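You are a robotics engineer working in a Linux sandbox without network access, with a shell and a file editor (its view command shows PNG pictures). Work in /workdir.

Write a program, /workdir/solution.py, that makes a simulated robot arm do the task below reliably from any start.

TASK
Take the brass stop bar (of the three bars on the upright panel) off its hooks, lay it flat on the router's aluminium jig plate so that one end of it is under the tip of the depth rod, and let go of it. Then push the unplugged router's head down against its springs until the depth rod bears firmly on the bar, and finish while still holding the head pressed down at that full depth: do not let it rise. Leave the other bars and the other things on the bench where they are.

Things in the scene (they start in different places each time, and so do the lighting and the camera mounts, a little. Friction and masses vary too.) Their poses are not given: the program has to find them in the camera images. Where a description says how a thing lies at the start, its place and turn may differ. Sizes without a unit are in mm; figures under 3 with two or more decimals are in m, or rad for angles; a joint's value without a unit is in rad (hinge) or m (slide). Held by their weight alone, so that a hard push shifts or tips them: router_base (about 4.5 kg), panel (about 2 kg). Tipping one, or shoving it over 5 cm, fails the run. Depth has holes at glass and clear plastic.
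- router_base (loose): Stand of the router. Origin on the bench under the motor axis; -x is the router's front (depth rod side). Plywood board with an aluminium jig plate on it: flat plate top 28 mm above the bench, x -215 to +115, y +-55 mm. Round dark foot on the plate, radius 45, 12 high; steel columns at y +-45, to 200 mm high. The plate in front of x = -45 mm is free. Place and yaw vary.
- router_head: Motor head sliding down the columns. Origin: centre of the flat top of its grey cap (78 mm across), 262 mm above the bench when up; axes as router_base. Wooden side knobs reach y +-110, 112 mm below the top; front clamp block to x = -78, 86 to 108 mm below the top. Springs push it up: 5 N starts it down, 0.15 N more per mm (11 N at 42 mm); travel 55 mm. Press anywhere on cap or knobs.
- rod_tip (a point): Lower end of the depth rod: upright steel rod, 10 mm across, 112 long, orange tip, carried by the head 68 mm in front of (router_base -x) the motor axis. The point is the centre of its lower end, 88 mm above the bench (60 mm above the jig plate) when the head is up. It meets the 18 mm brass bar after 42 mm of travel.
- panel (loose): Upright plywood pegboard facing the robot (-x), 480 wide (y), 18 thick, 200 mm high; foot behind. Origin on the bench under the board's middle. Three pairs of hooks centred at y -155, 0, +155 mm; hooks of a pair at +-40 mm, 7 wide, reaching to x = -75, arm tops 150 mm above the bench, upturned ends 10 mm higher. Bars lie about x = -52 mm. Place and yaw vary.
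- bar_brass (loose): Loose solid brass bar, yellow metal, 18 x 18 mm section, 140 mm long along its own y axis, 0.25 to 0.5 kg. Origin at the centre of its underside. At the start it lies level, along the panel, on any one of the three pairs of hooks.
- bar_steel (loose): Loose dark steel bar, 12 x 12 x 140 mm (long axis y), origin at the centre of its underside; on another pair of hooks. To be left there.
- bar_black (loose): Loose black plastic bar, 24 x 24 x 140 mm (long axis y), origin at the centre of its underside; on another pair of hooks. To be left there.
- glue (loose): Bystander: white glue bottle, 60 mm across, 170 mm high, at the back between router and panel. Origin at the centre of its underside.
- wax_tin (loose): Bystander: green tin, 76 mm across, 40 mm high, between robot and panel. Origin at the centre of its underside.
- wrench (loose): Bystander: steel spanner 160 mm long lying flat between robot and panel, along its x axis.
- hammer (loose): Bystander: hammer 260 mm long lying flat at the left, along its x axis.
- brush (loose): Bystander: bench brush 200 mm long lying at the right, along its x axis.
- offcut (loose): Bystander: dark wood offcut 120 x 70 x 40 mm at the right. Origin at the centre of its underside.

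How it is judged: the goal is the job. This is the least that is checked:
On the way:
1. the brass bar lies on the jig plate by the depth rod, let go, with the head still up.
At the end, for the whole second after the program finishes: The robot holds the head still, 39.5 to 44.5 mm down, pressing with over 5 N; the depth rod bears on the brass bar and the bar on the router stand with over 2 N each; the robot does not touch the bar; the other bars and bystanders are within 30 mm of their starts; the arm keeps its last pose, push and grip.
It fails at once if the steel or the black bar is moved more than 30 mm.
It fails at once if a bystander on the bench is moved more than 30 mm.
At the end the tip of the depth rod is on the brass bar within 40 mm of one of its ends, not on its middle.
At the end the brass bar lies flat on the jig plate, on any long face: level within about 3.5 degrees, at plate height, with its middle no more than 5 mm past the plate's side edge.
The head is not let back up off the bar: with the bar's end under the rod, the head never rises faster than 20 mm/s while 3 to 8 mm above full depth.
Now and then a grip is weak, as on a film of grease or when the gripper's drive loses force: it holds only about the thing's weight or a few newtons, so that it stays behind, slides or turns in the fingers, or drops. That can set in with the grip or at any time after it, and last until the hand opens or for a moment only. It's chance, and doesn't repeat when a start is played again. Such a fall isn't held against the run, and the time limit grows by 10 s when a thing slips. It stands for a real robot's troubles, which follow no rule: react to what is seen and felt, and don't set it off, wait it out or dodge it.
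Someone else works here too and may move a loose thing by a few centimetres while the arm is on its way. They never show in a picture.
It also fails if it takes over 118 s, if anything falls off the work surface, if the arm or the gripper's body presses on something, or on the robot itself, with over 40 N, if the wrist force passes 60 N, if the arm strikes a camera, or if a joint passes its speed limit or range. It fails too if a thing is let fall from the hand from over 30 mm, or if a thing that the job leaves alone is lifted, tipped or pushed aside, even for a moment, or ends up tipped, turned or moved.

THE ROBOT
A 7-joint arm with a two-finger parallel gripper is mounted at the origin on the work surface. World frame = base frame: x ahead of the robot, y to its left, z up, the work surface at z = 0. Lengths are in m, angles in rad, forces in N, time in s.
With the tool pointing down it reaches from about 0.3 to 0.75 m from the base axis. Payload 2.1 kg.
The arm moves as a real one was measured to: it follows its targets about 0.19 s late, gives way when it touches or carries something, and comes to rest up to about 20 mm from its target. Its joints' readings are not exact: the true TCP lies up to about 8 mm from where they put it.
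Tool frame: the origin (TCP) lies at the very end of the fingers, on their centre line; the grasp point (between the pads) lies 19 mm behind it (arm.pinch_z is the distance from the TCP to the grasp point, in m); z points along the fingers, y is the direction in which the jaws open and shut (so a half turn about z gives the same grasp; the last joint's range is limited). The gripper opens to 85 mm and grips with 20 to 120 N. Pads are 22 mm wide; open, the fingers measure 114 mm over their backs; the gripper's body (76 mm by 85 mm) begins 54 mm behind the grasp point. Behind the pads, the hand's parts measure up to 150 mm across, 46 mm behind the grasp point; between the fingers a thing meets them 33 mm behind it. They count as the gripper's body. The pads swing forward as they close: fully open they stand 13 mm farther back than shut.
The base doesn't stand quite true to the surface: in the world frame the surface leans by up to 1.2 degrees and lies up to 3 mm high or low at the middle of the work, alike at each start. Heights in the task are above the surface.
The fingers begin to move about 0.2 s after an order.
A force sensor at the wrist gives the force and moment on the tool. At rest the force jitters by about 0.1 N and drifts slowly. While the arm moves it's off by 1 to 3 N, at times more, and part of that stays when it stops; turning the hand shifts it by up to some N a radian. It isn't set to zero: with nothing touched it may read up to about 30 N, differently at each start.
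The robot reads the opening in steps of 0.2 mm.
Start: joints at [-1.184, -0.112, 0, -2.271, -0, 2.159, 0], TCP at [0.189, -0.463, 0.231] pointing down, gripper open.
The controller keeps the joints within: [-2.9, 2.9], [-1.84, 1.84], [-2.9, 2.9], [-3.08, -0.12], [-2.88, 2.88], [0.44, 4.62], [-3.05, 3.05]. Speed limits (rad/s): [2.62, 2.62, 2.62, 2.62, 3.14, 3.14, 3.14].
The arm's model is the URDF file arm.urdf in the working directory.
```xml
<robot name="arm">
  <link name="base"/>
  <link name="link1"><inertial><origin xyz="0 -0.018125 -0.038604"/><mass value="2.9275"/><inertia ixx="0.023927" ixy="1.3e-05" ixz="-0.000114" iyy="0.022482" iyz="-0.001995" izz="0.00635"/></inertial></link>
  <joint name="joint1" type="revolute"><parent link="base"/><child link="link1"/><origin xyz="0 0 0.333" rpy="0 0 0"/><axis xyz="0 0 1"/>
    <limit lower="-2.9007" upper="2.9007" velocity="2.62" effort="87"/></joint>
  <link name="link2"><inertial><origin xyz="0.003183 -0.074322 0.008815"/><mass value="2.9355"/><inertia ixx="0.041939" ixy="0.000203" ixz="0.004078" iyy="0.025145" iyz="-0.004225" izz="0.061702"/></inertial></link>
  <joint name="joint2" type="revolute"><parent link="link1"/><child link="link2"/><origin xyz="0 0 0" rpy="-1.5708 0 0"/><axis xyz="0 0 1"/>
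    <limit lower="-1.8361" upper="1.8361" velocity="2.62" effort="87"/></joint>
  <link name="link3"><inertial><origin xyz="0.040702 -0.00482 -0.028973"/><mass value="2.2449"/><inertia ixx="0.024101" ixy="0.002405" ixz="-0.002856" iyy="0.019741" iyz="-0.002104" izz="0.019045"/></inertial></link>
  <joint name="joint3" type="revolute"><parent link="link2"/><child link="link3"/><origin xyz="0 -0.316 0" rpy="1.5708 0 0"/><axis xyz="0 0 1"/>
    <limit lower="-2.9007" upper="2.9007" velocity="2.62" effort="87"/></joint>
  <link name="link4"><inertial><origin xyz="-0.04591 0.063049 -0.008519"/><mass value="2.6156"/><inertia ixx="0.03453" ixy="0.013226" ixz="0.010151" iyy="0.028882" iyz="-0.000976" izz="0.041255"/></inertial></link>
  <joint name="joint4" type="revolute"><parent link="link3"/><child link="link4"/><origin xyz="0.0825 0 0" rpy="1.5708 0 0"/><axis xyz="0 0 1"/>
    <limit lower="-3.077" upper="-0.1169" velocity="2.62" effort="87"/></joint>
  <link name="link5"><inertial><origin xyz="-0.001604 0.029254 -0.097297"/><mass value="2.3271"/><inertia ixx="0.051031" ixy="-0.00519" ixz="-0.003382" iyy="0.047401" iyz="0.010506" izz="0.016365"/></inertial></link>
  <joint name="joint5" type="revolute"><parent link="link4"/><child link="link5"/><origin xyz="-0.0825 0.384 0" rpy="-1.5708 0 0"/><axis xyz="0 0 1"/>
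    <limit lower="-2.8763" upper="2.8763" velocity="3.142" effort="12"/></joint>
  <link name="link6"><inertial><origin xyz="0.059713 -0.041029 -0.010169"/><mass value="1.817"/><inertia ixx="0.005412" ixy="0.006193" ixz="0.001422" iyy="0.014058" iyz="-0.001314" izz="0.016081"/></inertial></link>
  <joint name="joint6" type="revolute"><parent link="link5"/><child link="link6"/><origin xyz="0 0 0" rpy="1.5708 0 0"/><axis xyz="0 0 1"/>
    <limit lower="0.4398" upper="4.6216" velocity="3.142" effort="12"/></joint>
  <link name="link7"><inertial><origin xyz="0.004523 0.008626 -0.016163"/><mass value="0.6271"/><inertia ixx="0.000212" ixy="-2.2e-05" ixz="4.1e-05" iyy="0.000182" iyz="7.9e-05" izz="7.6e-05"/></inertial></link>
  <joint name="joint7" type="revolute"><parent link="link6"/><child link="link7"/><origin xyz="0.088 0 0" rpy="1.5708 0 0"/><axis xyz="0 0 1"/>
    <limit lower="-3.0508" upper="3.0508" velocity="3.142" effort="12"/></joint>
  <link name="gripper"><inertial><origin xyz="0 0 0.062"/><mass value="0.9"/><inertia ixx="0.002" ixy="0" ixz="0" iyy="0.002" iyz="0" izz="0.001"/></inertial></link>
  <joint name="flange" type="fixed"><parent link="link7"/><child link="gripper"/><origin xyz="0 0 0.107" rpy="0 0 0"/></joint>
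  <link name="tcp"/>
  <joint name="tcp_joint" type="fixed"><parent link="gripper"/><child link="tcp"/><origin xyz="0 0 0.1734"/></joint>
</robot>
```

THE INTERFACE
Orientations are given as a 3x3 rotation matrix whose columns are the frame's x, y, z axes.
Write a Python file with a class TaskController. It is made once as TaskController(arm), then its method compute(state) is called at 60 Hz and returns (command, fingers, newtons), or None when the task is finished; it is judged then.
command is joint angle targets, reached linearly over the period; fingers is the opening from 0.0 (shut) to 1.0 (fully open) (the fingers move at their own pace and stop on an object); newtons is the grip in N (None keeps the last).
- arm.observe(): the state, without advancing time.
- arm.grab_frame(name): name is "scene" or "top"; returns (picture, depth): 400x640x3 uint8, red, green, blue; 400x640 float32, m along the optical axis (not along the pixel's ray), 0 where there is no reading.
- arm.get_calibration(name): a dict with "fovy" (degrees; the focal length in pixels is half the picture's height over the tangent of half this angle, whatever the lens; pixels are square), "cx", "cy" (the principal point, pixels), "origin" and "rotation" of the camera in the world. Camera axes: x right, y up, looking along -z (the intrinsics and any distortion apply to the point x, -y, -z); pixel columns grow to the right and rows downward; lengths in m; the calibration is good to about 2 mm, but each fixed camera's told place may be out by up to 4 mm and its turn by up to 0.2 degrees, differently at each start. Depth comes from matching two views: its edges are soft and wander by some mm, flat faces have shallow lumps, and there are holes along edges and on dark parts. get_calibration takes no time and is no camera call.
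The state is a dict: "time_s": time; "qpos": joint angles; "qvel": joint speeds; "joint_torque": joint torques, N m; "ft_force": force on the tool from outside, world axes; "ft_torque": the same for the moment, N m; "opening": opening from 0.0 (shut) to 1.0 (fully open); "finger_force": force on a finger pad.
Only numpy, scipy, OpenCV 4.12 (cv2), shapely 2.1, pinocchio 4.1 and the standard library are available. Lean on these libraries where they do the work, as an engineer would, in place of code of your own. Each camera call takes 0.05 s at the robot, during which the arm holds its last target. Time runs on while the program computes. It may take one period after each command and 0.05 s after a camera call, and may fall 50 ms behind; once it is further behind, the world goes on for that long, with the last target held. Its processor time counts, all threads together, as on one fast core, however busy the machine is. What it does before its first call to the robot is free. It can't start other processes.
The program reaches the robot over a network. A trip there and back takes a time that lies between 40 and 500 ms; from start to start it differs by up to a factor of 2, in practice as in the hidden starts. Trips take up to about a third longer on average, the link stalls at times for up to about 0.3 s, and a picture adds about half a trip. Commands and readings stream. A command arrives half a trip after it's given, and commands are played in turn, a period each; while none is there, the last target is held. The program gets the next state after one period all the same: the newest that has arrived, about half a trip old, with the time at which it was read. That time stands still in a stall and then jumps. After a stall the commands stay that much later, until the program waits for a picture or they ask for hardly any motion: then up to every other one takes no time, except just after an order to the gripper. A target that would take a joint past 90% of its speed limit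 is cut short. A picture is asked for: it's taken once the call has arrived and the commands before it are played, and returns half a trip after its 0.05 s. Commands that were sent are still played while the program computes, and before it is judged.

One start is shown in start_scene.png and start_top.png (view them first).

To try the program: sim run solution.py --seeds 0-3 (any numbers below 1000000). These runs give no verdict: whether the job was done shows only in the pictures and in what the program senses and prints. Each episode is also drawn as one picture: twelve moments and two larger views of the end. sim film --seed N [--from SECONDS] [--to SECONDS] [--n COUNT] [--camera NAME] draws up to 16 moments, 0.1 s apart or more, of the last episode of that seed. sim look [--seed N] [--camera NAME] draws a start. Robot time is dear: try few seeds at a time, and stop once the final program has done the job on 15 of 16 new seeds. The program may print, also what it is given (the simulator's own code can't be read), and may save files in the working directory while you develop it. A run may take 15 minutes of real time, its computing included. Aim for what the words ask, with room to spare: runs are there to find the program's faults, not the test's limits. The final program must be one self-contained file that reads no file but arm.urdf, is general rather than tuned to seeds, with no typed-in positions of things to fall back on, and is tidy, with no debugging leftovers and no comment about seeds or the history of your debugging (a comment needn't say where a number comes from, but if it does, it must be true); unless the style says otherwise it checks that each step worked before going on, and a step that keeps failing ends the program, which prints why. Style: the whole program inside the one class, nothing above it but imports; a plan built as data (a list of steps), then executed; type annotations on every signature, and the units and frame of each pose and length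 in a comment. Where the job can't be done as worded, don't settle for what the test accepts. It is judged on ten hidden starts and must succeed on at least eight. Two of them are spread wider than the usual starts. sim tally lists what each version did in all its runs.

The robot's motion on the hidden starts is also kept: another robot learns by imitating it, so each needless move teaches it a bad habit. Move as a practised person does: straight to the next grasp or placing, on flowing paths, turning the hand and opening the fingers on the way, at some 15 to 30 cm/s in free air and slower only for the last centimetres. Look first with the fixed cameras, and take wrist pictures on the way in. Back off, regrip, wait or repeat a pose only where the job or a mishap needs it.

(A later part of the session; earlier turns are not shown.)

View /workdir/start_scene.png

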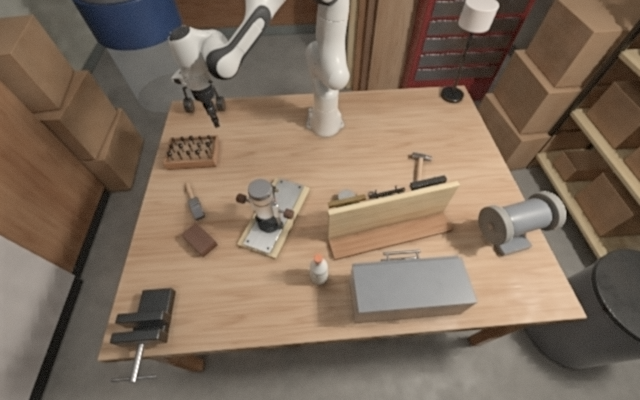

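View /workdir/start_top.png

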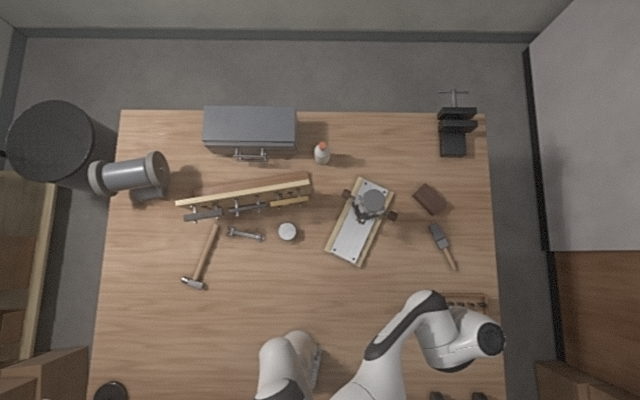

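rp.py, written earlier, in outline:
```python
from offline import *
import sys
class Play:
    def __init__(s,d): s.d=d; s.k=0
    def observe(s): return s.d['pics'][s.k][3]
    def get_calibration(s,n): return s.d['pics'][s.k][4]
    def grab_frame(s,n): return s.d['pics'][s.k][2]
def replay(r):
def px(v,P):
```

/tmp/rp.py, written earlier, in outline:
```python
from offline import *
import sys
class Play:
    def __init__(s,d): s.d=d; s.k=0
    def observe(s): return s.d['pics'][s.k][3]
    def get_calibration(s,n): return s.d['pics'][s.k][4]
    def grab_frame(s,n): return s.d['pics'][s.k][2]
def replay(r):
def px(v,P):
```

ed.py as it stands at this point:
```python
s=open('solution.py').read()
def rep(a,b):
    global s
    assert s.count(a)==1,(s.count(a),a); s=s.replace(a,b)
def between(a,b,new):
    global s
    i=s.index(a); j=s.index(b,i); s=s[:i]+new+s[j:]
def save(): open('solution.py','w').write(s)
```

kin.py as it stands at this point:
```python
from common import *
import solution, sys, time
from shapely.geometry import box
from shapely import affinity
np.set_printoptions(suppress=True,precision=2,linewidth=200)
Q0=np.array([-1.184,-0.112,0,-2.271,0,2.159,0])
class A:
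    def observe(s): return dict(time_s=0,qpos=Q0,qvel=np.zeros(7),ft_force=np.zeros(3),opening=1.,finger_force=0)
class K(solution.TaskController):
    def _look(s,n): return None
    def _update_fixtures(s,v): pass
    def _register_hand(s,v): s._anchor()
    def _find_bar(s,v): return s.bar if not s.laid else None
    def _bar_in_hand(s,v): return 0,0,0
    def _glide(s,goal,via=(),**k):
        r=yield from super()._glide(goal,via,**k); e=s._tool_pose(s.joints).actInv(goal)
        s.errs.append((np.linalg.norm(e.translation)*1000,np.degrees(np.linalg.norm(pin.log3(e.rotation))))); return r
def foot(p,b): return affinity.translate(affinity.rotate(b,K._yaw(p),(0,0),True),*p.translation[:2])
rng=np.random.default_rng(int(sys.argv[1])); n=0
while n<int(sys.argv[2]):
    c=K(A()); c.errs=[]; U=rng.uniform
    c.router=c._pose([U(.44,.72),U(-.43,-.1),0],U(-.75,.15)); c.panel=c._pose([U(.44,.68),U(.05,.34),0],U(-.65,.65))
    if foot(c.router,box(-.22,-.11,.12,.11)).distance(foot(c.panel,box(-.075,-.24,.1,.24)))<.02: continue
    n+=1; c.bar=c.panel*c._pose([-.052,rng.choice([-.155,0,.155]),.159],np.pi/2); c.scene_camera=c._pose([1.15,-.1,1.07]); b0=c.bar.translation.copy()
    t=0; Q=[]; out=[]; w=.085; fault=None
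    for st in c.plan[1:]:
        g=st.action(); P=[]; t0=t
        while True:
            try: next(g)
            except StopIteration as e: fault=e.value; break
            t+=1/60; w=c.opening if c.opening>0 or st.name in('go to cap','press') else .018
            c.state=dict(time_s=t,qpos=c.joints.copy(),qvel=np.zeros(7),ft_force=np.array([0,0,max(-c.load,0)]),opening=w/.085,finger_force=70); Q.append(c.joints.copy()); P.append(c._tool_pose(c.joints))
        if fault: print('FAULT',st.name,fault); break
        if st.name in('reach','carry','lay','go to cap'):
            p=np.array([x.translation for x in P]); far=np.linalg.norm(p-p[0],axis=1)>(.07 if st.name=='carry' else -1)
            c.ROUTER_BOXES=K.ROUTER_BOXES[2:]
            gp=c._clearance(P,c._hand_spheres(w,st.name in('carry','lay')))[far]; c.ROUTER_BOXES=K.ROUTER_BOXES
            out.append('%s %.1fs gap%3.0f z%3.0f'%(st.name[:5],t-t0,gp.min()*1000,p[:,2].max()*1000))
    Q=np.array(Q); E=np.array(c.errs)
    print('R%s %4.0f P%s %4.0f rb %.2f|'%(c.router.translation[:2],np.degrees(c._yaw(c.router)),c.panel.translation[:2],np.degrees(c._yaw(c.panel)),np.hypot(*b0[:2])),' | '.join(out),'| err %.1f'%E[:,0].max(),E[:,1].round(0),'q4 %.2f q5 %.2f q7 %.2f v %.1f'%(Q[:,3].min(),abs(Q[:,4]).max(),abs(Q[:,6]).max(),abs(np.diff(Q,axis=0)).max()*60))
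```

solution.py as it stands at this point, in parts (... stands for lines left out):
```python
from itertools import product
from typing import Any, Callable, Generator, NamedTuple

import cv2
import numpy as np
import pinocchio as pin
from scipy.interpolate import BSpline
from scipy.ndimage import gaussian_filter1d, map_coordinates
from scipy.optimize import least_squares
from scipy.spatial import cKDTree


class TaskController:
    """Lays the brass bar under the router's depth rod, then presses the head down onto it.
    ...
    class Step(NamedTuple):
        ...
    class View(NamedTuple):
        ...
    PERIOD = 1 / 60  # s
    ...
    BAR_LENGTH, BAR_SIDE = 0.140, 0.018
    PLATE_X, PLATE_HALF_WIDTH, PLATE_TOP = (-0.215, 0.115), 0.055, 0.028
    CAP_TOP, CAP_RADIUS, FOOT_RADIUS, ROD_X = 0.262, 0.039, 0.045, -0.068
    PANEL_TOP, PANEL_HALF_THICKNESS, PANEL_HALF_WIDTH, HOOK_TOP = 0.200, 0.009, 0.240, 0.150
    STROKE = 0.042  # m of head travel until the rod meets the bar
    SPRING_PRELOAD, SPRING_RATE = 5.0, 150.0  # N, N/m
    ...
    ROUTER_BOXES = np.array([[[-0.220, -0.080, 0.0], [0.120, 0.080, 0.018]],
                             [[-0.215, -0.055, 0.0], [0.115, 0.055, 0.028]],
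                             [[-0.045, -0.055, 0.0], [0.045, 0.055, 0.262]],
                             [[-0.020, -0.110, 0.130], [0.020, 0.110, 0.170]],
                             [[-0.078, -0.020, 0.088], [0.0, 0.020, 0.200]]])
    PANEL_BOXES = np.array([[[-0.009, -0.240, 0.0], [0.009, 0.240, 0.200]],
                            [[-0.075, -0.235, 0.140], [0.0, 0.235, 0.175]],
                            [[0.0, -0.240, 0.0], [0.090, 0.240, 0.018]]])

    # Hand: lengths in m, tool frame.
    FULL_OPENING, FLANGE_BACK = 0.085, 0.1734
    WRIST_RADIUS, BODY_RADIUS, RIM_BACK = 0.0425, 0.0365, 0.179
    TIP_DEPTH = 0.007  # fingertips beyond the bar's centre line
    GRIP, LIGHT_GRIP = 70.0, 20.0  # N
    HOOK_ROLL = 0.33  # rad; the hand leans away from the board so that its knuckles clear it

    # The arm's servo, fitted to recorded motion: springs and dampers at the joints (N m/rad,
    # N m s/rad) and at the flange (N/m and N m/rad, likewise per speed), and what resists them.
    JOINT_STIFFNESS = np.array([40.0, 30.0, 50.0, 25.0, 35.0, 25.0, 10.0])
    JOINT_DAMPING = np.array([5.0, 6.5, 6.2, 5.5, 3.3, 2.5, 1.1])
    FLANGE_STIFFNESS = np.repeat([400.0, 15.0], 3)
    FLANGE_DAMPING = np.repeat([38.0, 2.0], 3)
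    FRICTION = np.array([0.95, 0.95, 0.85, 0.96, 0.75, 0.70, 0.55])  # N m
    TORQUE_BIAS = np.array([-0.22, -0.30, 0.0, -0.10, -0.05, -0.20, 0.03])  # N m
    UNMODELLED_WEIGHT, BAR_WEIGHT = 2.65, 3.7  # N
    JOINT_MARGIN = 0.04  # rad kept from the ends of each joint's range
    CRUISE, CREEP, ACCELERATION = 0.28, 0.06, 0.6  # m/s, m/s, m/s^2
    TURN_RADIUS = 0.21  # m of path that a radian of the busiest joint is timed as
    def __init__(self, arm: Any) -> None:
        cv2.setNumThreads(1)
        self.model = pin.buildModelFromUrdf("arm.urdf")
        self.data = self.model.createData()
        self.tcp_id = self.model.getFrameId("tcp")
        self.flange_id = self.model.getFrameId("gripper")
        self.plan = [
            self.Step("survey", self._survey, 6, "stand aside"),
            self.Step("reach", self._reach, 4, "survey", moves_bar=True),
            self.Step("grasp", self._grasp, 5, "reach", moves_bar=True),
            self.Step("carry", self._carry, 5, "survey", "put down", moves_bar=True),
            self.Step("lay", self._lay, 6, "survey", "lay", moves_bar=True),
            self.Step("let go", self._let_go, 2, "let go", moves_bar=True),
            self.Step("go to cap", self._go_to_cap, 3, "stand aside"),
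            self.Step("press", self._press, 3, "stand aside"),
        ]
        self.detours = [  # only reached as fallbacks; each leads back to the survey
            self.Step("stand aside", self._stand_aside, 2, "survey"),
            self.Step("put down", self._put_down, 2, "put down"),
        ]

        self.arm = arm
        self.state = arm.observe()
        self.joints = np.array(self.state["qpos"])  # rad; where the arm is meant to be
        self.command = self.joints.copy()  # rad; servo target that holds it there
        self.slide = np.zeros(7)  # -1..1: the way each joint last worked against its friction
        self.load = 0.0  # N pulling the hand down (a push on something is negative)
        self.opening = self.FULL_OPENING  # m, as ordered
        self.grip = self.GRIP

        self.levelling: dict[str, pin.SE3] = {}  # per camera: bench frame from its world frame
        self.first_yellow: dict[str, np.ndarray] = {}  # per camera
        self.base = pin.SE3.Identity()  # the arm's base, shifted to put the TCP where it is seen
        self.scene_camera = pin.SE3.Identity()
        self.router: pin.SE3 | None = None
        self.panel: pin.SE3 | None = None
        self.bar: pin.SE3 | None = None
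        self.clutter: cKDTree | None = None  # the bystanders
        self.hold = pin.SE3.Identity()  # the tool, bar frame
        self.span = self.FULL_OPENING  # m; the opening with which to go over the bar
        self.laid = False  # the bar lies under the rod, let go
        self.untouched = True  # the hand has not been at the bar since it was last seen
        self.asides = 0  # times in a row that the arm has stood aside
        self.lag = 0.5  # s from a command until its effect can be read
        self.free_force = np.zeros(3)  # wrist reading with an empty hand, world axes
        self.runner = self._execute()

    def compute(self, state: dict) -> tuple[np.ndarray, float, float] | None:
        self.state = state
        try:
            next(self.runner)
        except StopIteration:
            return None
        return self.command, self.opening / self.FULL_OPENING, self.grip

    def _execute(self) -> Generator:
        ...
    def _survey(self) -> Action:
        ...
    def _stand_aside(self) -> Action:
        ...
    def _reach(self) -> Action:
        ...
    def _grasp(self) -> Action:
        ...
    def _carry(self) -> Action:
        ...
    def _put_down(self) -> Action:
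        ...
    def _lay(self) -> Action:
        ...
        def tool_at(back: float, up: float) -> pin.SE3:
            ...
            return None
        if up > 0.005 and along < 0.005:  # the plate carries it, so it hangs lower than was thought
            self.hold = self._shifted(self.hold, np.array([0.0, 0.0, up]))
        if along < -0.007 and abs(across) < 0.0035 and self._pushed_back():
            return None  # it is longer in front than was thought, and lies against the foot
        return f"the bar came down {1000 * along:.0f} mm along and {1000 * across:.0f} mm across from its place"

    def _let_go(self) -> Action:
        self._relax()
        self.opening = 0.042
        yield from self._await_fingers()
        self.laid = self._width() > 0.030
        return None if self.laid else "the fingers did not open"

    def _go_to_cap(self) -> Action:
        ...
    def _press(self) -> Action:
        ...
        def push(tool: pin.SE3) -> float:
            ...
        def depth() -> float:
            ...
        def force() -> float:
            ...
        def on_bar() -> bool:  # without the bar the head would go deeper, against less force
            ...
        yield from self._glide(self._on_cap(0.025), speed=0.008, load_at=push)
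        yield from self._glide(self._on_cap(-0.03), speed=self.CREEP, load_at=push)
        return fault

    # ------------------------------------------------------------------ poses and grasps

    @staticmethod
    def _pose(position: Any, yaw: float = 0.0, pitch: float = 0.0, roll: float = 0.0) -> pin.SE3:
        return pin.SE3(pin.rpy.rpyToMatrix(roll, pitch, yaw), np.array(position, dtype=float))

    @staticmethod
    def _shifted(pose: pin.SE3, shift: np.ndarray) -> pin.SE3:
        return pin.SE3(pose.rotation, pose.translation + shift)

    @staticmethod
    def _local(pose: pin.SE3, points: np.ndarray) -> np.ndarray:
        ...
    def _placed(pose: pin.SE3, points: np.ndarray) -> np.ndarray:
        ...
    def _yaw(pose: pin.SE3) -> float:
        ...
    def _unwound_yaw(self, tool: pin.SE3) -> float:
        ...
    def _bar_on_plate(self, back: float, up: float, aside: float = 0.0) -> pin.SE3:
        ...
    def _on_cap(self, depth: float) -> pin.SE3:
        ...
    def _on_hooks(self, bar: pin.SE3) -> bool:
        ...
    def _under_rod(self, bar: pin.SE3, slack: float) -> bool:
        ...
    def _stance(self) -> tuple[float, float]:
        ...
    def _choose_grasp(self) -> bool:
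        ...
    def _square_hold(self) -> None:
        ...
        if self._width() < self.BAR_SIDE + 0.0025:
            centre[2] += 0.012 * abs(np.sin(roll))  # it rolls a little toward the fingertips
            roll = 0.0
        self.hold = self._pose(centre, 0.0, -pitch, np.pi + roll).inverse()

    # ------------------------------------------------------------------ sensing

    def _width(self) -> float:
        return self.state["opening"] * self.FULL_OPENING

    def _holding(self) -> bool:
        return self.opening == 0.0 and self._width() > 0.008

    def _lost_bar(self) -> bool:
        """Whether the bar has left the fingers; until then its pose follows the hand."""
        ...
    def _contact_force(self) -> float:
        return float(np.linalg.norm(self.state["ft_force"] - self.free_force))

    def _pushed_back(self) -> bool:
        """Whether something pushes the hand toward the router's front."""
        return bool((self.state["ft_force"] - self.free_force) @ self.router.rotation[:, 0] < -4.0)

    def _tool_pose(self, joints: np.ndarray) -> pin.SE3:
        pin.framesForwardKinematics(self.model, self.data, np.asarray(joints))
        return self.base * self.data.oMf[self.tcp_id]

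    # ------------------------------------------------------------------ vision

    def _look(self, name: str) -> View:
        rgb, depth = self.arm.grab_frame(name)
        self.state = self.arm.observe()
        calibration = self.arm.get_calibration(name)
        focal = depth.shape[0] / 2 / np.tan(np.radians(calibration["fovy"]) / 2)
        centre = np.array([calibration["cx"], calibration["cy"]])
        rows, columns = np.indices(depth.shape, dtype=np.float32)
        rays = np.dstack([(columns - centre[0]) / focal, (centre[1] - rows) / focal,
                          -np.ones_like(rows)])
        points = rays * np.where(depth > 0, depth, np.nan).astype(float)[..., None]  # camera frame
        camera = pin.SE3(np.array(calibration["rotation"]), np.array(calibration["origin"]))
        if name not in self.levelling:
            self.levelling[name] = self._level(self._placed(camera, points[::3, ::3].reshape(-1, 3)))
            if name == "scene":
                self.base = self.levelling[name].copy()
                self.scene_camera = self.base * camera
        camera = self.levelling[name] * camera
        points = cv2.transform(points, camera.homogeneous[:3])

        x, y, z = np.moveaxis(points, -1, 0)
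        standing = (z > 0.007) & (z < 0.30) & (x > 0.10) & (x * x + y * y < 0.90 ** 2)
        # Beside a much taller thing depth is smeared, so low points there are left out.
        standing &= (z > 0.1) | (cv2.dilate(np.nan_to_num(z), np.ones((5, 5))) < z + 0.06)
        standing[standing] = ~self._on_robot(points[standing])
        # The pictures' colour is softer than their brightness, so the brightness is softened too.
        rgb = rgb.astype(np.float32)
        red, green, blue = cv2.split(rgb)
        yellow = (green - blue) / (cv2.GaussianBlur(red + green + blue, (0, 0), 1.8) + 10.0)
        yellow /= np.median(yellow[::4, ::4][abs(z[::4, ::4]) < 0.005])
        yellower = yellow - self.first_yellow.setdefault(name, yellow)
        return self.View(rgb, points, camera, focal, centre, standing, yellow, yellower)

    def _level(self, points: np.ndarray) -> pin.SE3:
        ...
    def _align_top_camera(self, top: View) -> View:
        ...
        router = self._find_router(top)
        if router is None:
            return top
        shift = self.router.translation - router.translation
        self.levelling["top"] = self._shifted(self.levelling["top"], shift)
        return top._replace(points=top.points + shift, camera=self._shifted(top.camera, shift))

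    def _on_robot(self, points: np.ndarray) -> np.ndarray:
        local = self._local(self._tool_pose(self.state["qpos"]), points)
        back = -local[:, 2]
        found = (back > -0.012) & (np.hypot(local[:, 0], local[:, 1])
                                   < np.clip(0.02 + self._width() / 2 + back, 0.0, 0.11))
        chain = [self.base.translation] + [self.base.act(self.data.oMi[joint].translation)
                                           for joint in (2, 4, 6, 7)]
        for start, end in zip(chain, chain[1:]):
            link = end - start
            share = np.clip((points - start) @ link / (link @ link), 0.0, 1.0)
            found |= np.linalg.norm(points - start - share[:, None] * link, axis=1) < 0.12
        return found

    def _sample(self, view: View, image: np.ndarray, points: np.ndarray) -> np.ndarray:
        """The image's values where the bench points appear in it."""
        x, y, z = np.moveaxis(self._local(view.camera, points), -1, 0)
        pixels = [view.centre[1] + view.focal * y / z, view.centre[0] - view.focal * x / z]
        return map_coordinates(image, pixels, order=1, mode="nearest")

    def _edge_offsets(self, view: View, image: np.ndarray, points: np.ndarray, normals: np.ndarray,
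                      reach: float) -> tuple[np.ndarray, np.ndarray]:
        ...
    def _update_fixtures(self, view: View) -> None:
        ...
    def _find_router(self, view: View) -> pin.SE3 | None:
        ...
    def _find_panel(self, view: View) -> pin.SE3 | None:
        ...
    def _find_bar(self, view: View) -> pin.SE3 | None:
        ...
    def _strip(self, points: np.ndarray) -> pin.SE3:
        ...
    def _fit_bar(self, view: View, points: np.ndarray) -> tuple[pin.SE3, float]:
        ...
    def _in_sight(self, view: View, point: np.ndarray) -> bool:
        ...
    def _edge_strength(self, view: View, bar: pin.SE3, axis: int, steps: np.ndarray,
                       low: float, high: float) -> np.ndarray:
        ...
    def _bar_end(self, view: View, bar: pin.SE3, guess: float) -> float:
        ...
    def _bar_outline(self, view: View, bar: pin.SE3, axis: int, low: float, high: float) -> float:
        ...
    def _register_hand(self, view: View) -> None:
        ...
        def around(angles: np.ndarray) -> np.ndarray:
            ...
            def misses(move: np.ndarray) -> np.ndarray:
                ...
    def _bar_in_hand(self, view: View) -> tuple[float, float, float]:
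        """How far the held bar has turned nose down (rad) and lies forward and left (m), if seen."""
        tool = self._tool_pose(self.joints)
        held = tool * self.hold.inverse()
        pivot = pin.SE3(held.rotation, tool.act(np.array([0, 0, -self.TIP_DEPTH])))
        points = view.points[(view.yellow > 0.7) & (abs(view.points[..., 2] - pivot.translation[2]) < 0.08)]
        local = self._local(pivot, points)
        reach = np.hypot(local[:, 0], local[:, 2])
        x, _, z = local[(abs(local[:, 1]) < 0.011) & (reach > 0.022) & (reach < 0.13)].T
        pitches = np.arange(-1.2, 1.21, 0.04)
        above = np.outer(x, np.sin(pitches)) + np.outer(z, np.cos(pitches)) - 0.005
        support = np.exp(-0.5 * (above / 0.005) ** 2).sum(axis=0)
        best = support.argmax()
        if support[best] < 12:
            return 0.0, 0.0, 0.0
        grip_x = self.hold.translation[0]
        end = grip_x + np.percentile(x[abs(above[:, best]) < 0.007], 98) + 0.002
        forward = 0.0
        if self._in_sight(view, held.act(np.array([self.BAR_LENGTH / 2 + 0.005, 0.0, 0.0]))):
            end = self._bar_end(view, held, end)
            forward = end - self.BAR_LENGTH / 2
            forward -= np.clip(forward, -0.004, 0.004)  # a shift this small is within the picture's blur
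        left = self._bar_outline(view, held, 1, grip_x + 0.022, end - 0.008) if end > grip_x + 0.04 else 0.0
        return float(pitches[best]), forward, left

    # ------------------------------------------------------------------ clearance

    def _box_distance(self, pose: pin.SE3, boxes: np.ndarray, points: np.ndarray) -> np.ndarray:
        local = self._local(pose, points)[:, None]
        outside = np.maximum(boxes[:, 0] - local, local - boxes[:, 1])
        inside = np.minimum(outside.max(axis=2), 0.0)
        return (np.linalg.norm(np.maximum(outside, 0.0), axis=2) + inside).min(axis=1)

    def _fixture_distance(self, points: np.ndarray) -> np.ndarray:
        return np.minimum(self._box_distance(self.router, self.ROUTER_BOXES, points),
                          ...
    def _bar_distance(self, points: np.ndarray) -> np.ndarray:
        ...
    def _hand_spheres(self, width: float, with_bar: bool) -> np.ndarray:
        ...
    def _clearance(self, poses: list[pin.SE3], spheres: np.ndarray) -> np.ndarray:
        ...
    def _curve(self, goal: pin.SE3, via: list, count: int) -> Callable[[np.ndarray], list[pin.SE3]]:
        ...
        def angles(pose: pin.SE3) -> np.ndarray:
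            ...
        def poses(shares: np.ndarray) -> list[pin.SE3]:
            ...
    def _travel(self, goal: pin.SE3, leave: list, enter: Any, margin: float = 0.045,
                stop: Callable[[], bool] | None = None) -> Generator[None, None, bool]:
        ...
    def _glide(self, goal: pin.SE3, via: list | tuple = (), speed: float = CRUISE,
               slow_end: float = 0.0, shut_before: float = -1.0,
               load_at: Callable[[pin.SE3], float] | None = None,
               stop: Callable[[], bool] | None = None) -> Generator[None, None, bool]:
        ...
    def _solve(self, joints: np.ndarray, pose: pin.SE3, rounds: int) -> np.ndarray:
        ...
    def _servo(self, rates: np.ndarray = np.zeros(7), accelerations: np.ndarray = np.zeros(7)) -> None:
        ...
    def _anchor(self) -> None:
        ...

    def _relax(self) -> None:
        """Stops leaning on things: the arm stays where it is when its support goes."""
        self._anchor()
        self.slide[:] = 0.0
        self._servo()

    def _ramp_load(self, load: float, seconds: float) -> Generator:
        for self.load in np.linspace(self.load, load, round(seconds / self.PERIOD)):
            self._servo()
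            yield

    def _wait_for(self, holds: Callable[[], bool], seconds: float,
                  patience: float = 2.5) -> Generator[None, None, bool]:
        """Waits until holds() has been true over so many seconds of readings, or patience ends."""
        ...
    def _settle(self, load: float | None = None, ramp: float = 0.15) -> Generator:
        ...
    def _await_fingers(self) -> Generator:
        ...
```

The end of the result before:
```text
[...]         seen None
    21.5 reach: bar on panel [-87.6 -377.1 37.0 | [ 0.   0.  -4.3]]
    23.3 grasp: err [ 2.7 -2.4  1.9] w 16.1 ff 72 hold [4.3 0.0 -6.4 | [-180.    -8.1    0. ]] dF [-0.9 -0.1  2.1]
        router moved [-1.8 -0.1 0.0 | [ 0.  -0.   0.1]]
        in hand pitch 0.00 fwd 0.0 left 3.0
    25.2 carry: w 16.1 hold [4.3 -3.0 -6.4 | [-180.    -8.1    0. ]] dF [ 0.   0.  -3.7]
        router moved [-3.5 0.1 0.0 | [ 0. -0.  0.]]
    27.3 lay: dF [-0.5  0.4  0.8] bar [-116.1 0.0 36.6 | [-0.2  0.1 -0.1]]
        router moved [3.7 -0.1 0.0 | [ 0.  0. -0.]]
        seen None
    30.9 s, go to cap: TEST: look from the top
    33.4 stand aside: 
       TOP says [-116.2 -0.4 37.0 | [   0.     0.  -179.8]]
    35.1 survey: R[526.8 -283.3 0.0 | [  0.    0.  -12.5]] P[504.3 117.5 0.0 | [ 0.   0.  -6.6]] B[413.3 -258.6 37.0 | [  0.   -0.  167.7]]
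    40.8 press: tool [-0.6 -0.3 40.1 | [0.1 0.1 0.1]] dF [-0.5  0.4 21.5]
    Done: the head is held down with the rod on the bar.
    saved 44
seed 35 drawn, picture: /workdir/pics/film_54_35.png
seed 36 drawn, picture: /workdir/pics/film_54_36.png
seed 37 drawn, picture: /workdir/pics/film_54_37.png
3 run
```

```bash
cd /workdir && cat > z2.py <<'E'
from rp import *
ims=[]
for r in sys.argv[1:]:
    for k,n,c,v,d in replay(r):
        i=d['pics'][k][1]; st=d['log'][max(min(i-1,len(d['log'])-1),0)][5]
        if st=='carry' and n=='scene' and c._width()>.01:
            lean,off=c._stance()
            c.hold=c._pose([-off-(.012 if r in('40','41') else 0),0,0])*c._pose([0,0,0],0,-lean,np.pi)*c._pose([0,0,.006])
            T=c._tool_pose(c.state['qpos']); B=T*c.hold.inverse()
            P=c._placed(B,np.array([[x,y,.009] for x in(-.07,0,.06,.07) for y in(-.009,.009)]))
            print(r,np.array(c._bar_in_hand(v))*1000)
            ims.append(zoom(v,P,B.act(np.array([.02,0,0])),30,22,9))
ims+= [ims[0]*0]*(-len(ims)%4)
cv2.imwrite('v.png',np.vstack([np.hstack(ims[i:i+4]) for i in range(0,len(ims),4)]))
E
python z2.py 28 29 30 31 32 33 34 35 36 40 41 42
```

View /workdir/v.png

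```text
28 [0. 0. 3.]
29 [-80.   0.   1.]
30 [-40.   0.   1.]
31 [-40.   -6.1  -1. ]
32 [0. 0. 1.]
33 [0.  0.4 2. ]
34 [-80.   -4.8   1. ]
35 [-40.    0.    1.5]
36 [80.  -8.8  0.5]
40 [ 0. -5.  1.]
41 [-80.   0.   0.]
42 [120.  -10.    4.5]
```

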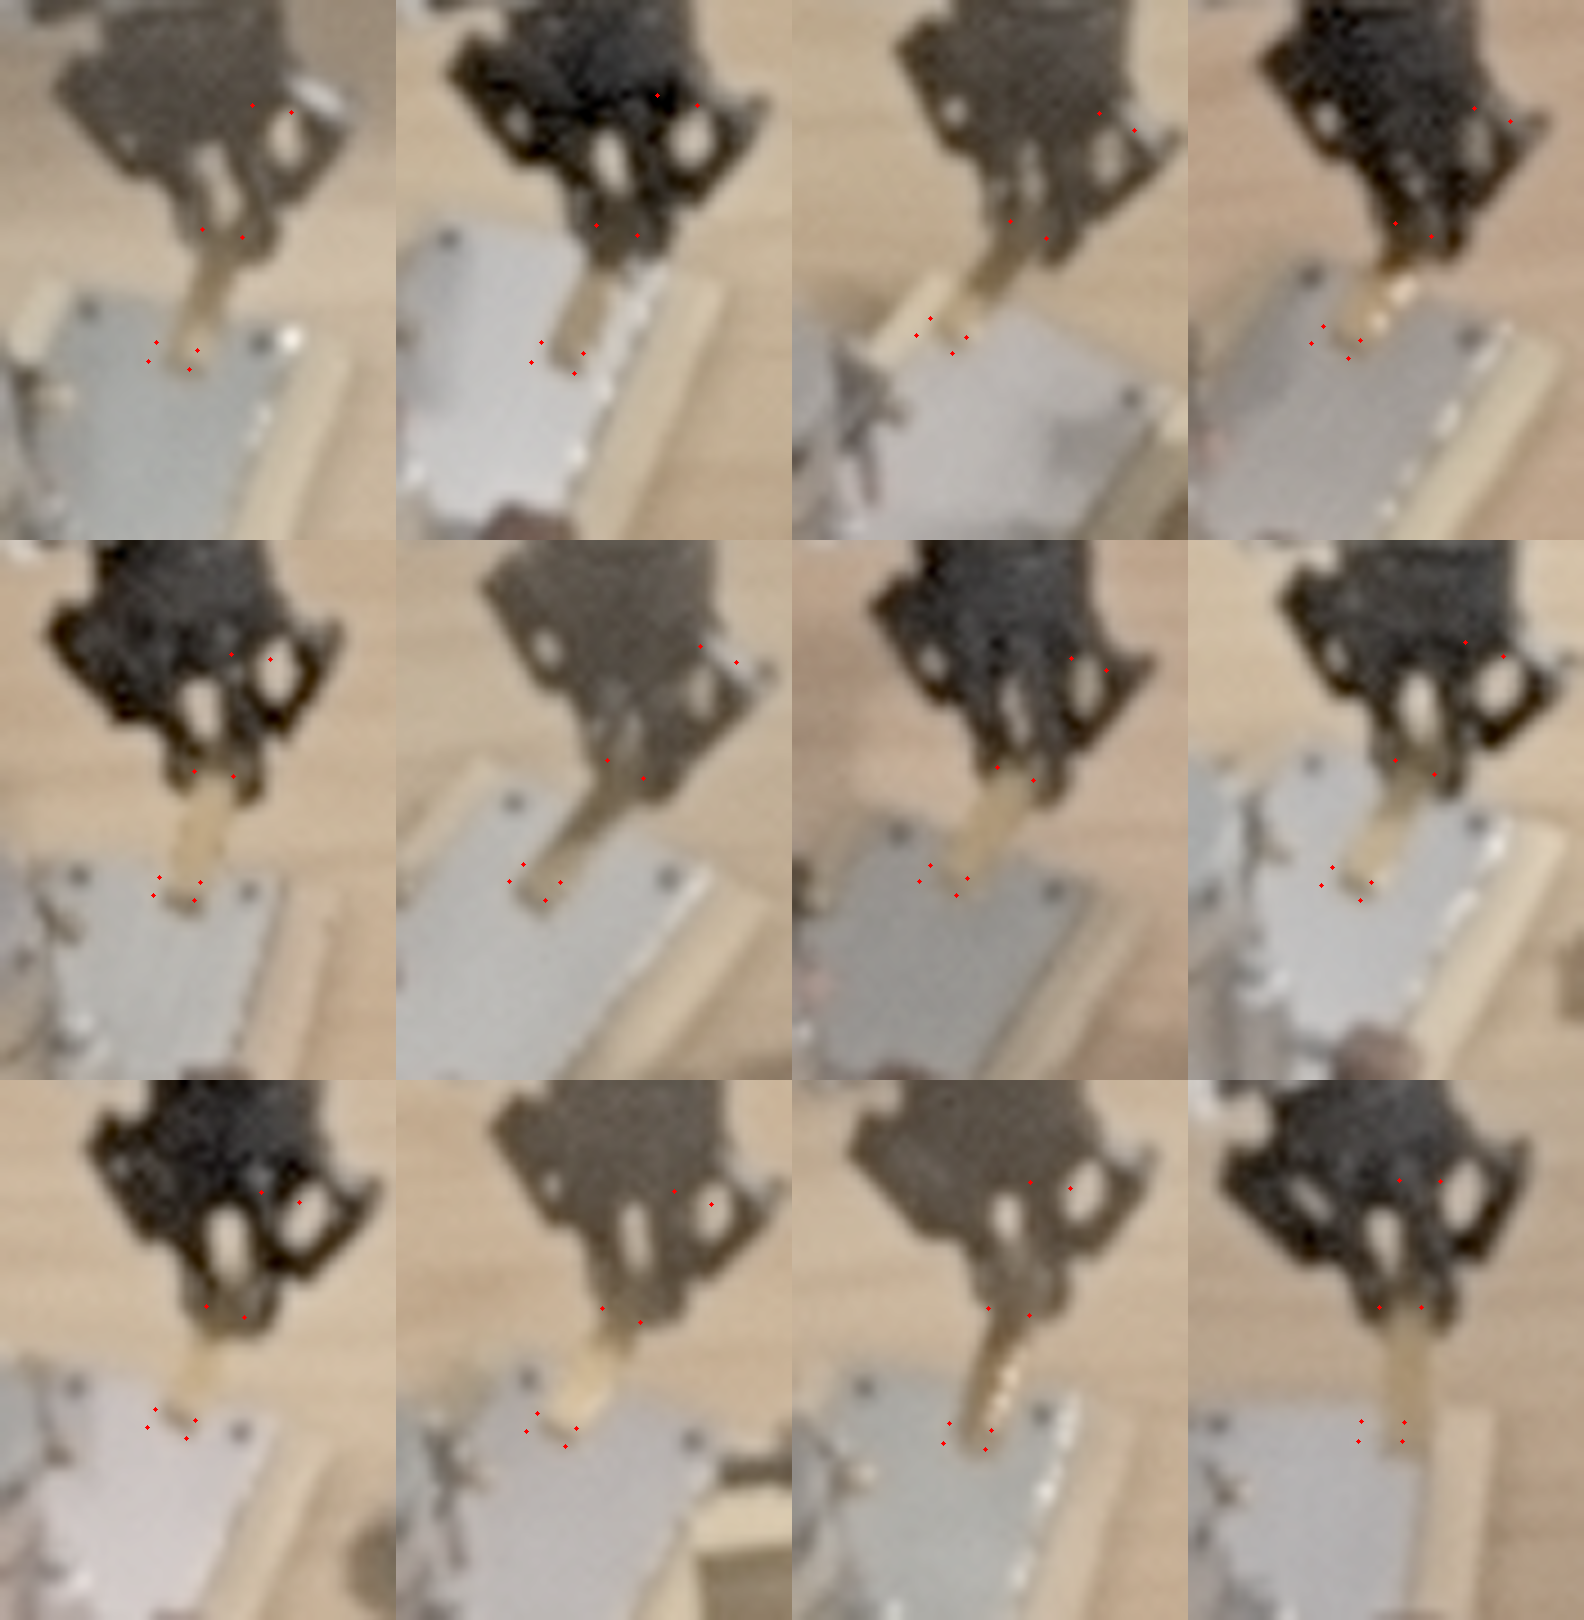

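```bash
cd /workdir && python - <<'E'
from ed import *
rep("""            forward -= np.clip(forward, -0.004, 0.004)  # a shift this small is within the picture's blur
""","""            forward -= np.clip(forward, -0.007, 0.004)  # blur, and the dark end face, explain this much
""")
save()
E
python - <<'E'
import ast,re
src=open('/workdir/solution.py').read(); t=ast.parse(src)
print([type(n).__name__ for n in t.body])
for n in ast.walk(t):
    if isinstance(n,ast.FunctionDef):
        if n.returns is None or any(a.annotation is None and a.arg!='self' for a in n.args.args): print('unannotated',n.name)
        if len(re.findall(r'\b'+n.name+r'\b',src))<2: print('unused',n.name)
for w in set(re.findall(r'\b[A-Z_]{4,}\b',src))|set(re.findall(r'self\.(\w+)',src))|{'product','BSpline','map_coordinates','Callable','Any'}:
    if len(re.findall(r'\b'+w+r'\b',src))<2: print('once',w)
for i,l in enumerate(src.split('\n'),1):
    if len(l)>108: print(i,len(l),l)
print(re.findall(r'.*(?:seed|debug|TODO|was changed|now ).*',src))
E
python -m pyflakes solution.py 2>&1 | head; grep -n "lambda" solution.py
```

```text
['ImportFrom', 'ImportFrom', 'Import', 'Import', 'Import', 'ImportFrom', 'ImportFrom', 'ImportFrom', 'ImportFrom', 'ClassDef']
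unused __init__
unused compute
once PANEL
once ROUTER
once BENCH
once LOCAL
once TOOL
once FLANGE_BACK
224 109             there = np.sum(self._bar_distance(view.points[view.standing & (view.yellow > 1.1)]) < 0.003) > 30
227 118         if self.untouched and np.hypot(across, up) < 0.012 and abs(along) < 0.018:  # still there: the two views agree
339 112         return f"the bar came down {1000 * along:.0f} mm along and {1000 * across:.0f} mm across from its place"
696 109             move = least_squares(lambda m: x - m[0] + m[1] * y, np.zeros(2), loss="soft_l1", f_scale=0.002).x
761 110         beyond = self._placed(bar, np.array([[[end + way * gap, across, top] for gap in (0.010, 0.015, 0.020)]
818 110         at_far, at_near, at_foot = (np.interp(shifts + edge, steps, strength) for edge in (-near, near, foot))
['            now = self.state["time_s"]', '            since = (now if since is None else since) if holds() else None', '            if since is not None and now - since >= seconds:']
241:                                       shut_before=0.15, stop=lambda: self._contact_force() > 9.0)
390:                               stop=lambda: self._contact_force() > 35.0)
666:            move = least_squares(lambda m: np.r_[jacobian[good] @ m - offset[good], 0.1 * m[:2]],
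696:            move = least_squares(lambda m: x - m[0] + m[1] * y, np.zeros(2), loss="soft_l1", f_scale=0.002).x
1110:        yield from self._wait_for(lambda: True, self.lag - 0.1)
1111:        yield from self._wait_for(lambda: abs(self.state["qvel"]).max() < 0.012, 0.06)
1116:            yield from self._wait_for(lambda: abs(self._width() - self.opening) < 0.008, 0.0)
1118:            yield from self._wait_for(lambda: self.state["finger_force"] > 0.3 * self.grip
```

```bash
cd /workdir && python - <<'E'
from ed import *
rep("FULL_OPENING, FLANGE_BACK = 0.085, 0.1734","FULL_OPENING = 0.085")
rep("""            there = np.sum(self._bar_distance(view.points[view.standing & (view.yellow > 1.1)]) < 0.003) > 30
""","""            brass = view.points[view.standing & (view.yellow > 1.1)]
            there = np.sum(self._bar_distance(brass) < 0.003) > 30
""")
rep("""        if self.untouched and np.hypot(across, up) < 0.012 and abs(along) < 0.018:  # still there: the two views agree
""","""        if self.untouched and np.hypot(across, up) < 0.012 and abs(along) < 0.018:  # the views agree
""")
rep("""f"the bar came down {1000 * along:.0f} mm along and {1000 * across:.0f} mm across from its place\"""","""f"the bar is off its place by {1000 * along:.0f} mm along and {1000 * across:.0f} mm across\"""")
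rep("""m[1] * y, np.zeros(2), loss="soft_l1", f_scale=0.002).x""","""m[1] * y, np.zeros(2),
                                 loss="soft_l1", f_scale=0.002).x""")
rep("""        beyond = self._placed(bar, np.array([[[end + way * gap, across, top] for gap in (0.010, 0.015, 0.020)]
""","""        gaps = (0.010, 0.015, 0.020)
        beyond = self._placed(bar, np.array([[[end + way * gap, across, top] for gap in gaps]
""")
rep("""        at_far, at_near, at_foot = (np.interp(shifts + edge, steps, strength) for edge in (-near, near, foot))
""","""        at_far, at_near, at_foot = (np.interp(shifts + edge, steps, strength)
                                    for edge in (-near, near, foot))
""")
rep("""    def _let_go(self) -> Action:
""","""    def _let_go(self) -> Action:
        \"\"\"Opens the fingers just enough to leave the bar lying.\"\"\"
""")
rep("""    def _look(self, name: str) -> View:
""","""    def _look(self, name: str) -> View:
        \"\"\"Takes a picture with the named camera and turns its depth into bench points.\"\"\"
""")
rep("""    def _tool_pose(self, joints: np.ndarray) -> pin.SE3:
""","""    def _tool_pose(self, joints: np.ndarray) -> pin.SE3:
        \"\"\"The tool (m, bench frame) at these joint angles (rad).\"\"\"
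""")
rep("""    def _on_robot(self, points: np.ndarray) -> np.ndarray:
""","""    def _on_robot(self, points: np.ndarray) -> np.ndarray:
        \"\"\"Which of the bench points lie on the hand or the arm.\"\"\"
""")
rep("""    def _box_distance(self, pose: pin.SE3, boxes: np.ndarray, points: np.ndarray) -> np.ndarray:
""","""    def _box_distance(self, pose: pin.SE3, boxes: np.ndarray, points: np.ndarray) -> np.ndarray:
        \"\"\"Signed distance (m) from each bench point to the nearest box, given in the pose's frame.\"\"\"
""")
rep("""roll: float = 0.0) -> pin.SE3:
""","""roll: float = 0.0) -> pin.SE3:
        \"\"\"A pose from a position (m) and angles (rad), in the frame it is then applied to.\"\"\"
""")
rep("""    def _width(self) -> float:
""","""    def _width(self) -> float:
        \"\"\"The opening as read, m.\"\"\"
""")
rep("""    def compute(self, state: dict) -> tuple[np.ndarray, float, float] | None:
""","""    def compute(self, state: dict) -> tuple[np.ndarray, float, float] | None:
        \"\"\"Joint targets (rad), opening (0 to 1) and grip (N) for this period; None at the end.\"\"\"
""")
rep("""    def _ramp_load(self, load: float, seconds: float) -> Generator:
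""","""    def _ramp_load(self, load: float, seconds: float) -> Generator:
        \"\"\"Changes the load (N, bench -z) that the servo makes up for, without moving.\"\"\"
""")
rep("""        self.router: pin.SE3 | None = None
        self.panel: pin.SE3 | None = None
        self.bar: pin.SE3 | None = None
        self.clutter: cKDTree | None = None  # the bystanders
        self.hold = pin.SE3.Identity()  # the tool, bar frame
""","""        self.router: pin.SE3 | None = None  # m, bench frame
        self.panel: pin.SE3 | None = None  # m, bench frame
        self.bar: pin.SE3 | None = None  # m, bench frame
        self.clutter: cKDTree | None = None  # points on the bystanders; m, bench frame
        self.hold = pin.SE3.Identity()  # the tool; m, bar frame
""")
rep("""        self.scene_camera = pin.SE3.Identity()
""","""        self.scene_camera = pin.SE3.Identity()  # m, bench frame
""")
rep("""    TIP_DEPTH = 0.007  # fingertips""","""    TIP_DEPTH = 0.007  # fingertips""")
save()
E
python -c "import solution" && python kin.py 5 10 2>&1 | tail -5; sim run solution.py --seeds 40-47
```

```text
R[ 0.62 -0.39]   -7 P[0.59 0.16]   22 rb 0.56| reach 3.3s gap 28 z259 | carry 3.2s gap 24 z184 | lay 1.5s gap  3 z116 | go to 2.3s gap 12 z335 | err 0.1 [0. 1. 0. 0. 0. 0.] q4 -2.76 q5 0.28 q7 1.71 v 1.3
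R[ 0.49 -0.3 ]   -2 P[0.53 0.26]    8 rb 0.51| reach 3.1s gap 29 z259 | carry 3.4s gap 23 z184 | lay 1.5s gap  3 z116 | go to 2.3s gap 11 z335 | err 0.1 [0. 1. 0. 0. 0. 0.] q4 -2.93 q5 0.44 q7 2.03 v 1.3
R[ 0.72 -0.19]   -1 P[0.48 0.26]   26 rb 0.52| reach 3.9s gap 29 z259 | carry 3.8s gap 24 z184 | lay 1.5s gap  3 z116 | go to 2.3s gap 13 z335 | err 0.1 [0. 1. 0. 0. 0. 0.] q4 -3.04 q5 0.54 q7 2.44 v 1.3
R[ 0.55 -0.25]  -18 P[0.67 0.14]   -7 rb 0.60| reach 3.0s gap 29 z259 | carry 2.9s gap 18 z184 | lay 1.5s gap  3 z116 | go to 2.3s gap 13 z335 | err 0.1 [0. 1. 0. 0. 0. 0.] q4 -2.78 q5 0.42 q7 2.09 v 1.3
R[ 0.56 -0.22]    5 P[0.66 0.14]   36 rb 0.71| reach 3.3s gap 28 z259 | carry 2.9s gap 23 z241 | lay 1.5s gap  3 z116 | go to 2.3s gap 13 z335 | err 0.1 [0. 0. 0. 1. 0. 0.] q4 -2.75 q5 0.26 q7 0.85 v 1.1
seed 40: ran (19.98 s, 0.25 s of it while the program computed)
  peaks (forces smoothed over 0.04 s; joint_speed as a share of its limit): {'wrist_N': 20.7, 'joint_speed': 0.46}
  printed:
    Done: the head is held down with the rod on the bar.
seed 41: ran (20.65 s, 0.21 s of it while the program computed)
  peaks (forces smoothed over 0.04 s; joint_speed as a share of its limit): {'wrist_N': 21.43, 'joint_speed': 0.44}; upsets: ['router_base was moved 15 mm at 9.9 s']
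  printed:
    Done: the head is held down with the rod on the bar.
seed 42: ran (44.66 s, 0.71 s of it while the program computed)
  peaks (forces smoothed over 0.04 s; joint_speed as a share of its limit): {'wrist_N': 3.7, 'joint_speed': 0.44}
  printed:
    8.3 s, carry: the bar slipped out of the fingers
    12.5 s, reach: the bar is not where it was
    14.5 s, survey: the brass bar is not in view
    22.6 s, reach: the bar is not where it was
    24.8 s, survey: the brass bar is not in view
    33.0 s, reach: the bar is not where it was
    35.0 s, survey: the brass bar is not in view
    43.1 s, reach: the bar is not where it was
    Giving up: 'reach' failed 4 times.
seed 43: ran (21.27 s, 0.21 s of it while the program computed)
  peaks (forces smoothed over 0.04 s; joint_speed as a share of its limit): {'wrist_N': 20.24, 'joint_speed': 0.38}
  printed:
    Done: the head is held down with the rod on the bar.
seed 44: ran (21.14 s, 0.26 s of it while the program computed)
  peaks (forces smoothed over 0.04 s; joint_speed as a share of its limit): {'wrist_N': 20.72, 'joint_speed': 0.43}
  printed:
    Done: the head is held down with the rod on the bar.
seed 45: ran (21.55 s, 0.24 s of it while the program computed)
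  peaks (forces smoothed over 0.04 s; joint_speed as a share of its limit): {'wrist_N': 20.23, 'joint_speed': 0.44}
  printed:
    Done: the head is held down with the rod on the bar.
seed 46: ran (26.2 s, 0.41 s of it while the program computed)
  peaks (forces smoothed over 0.04 s; joint_speed as a share of its limit): {'wrist_N': 20.28, 'joint_speed': 0.46}
  printed:
    7.2 s, carry: the bar slipped out of the fingers
    Done: the head is held down with the rod on the bar.
seed 47: ran (29.23 s, 0.4 s of it while the program computed)
  peaks (forces smoothed over 0.04 s; joint_speed as a share of its limit): {'wrist_N': 20.12, 'joint_speed': 0.45}
  printed:
    8.8 s, carry: the bar slipped out of the fingers
    Done: the head is held down with the rod on the bar.
seed 40 drawn, picture: /workdir/pics/film_62_40.png
seed 41 drawn, picture: /workdir/pics/film_62_41.png
seed 42 drawn, picture: /workdir/pics/film_62_42.png
seed 43 drawn, picture: /workdir/pics/film_62_43.png
seed 44 drawn, picture: /workdir/pics/film_62_44.png
seed 45 drawn, picture: /workdir/pics/film_62_45.png
seed 46 drawn, picture: /workdir/pics/film_62_46.png
seed 47 drawn, picture: /workdir/pics/film_62_47.png
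8 run
```

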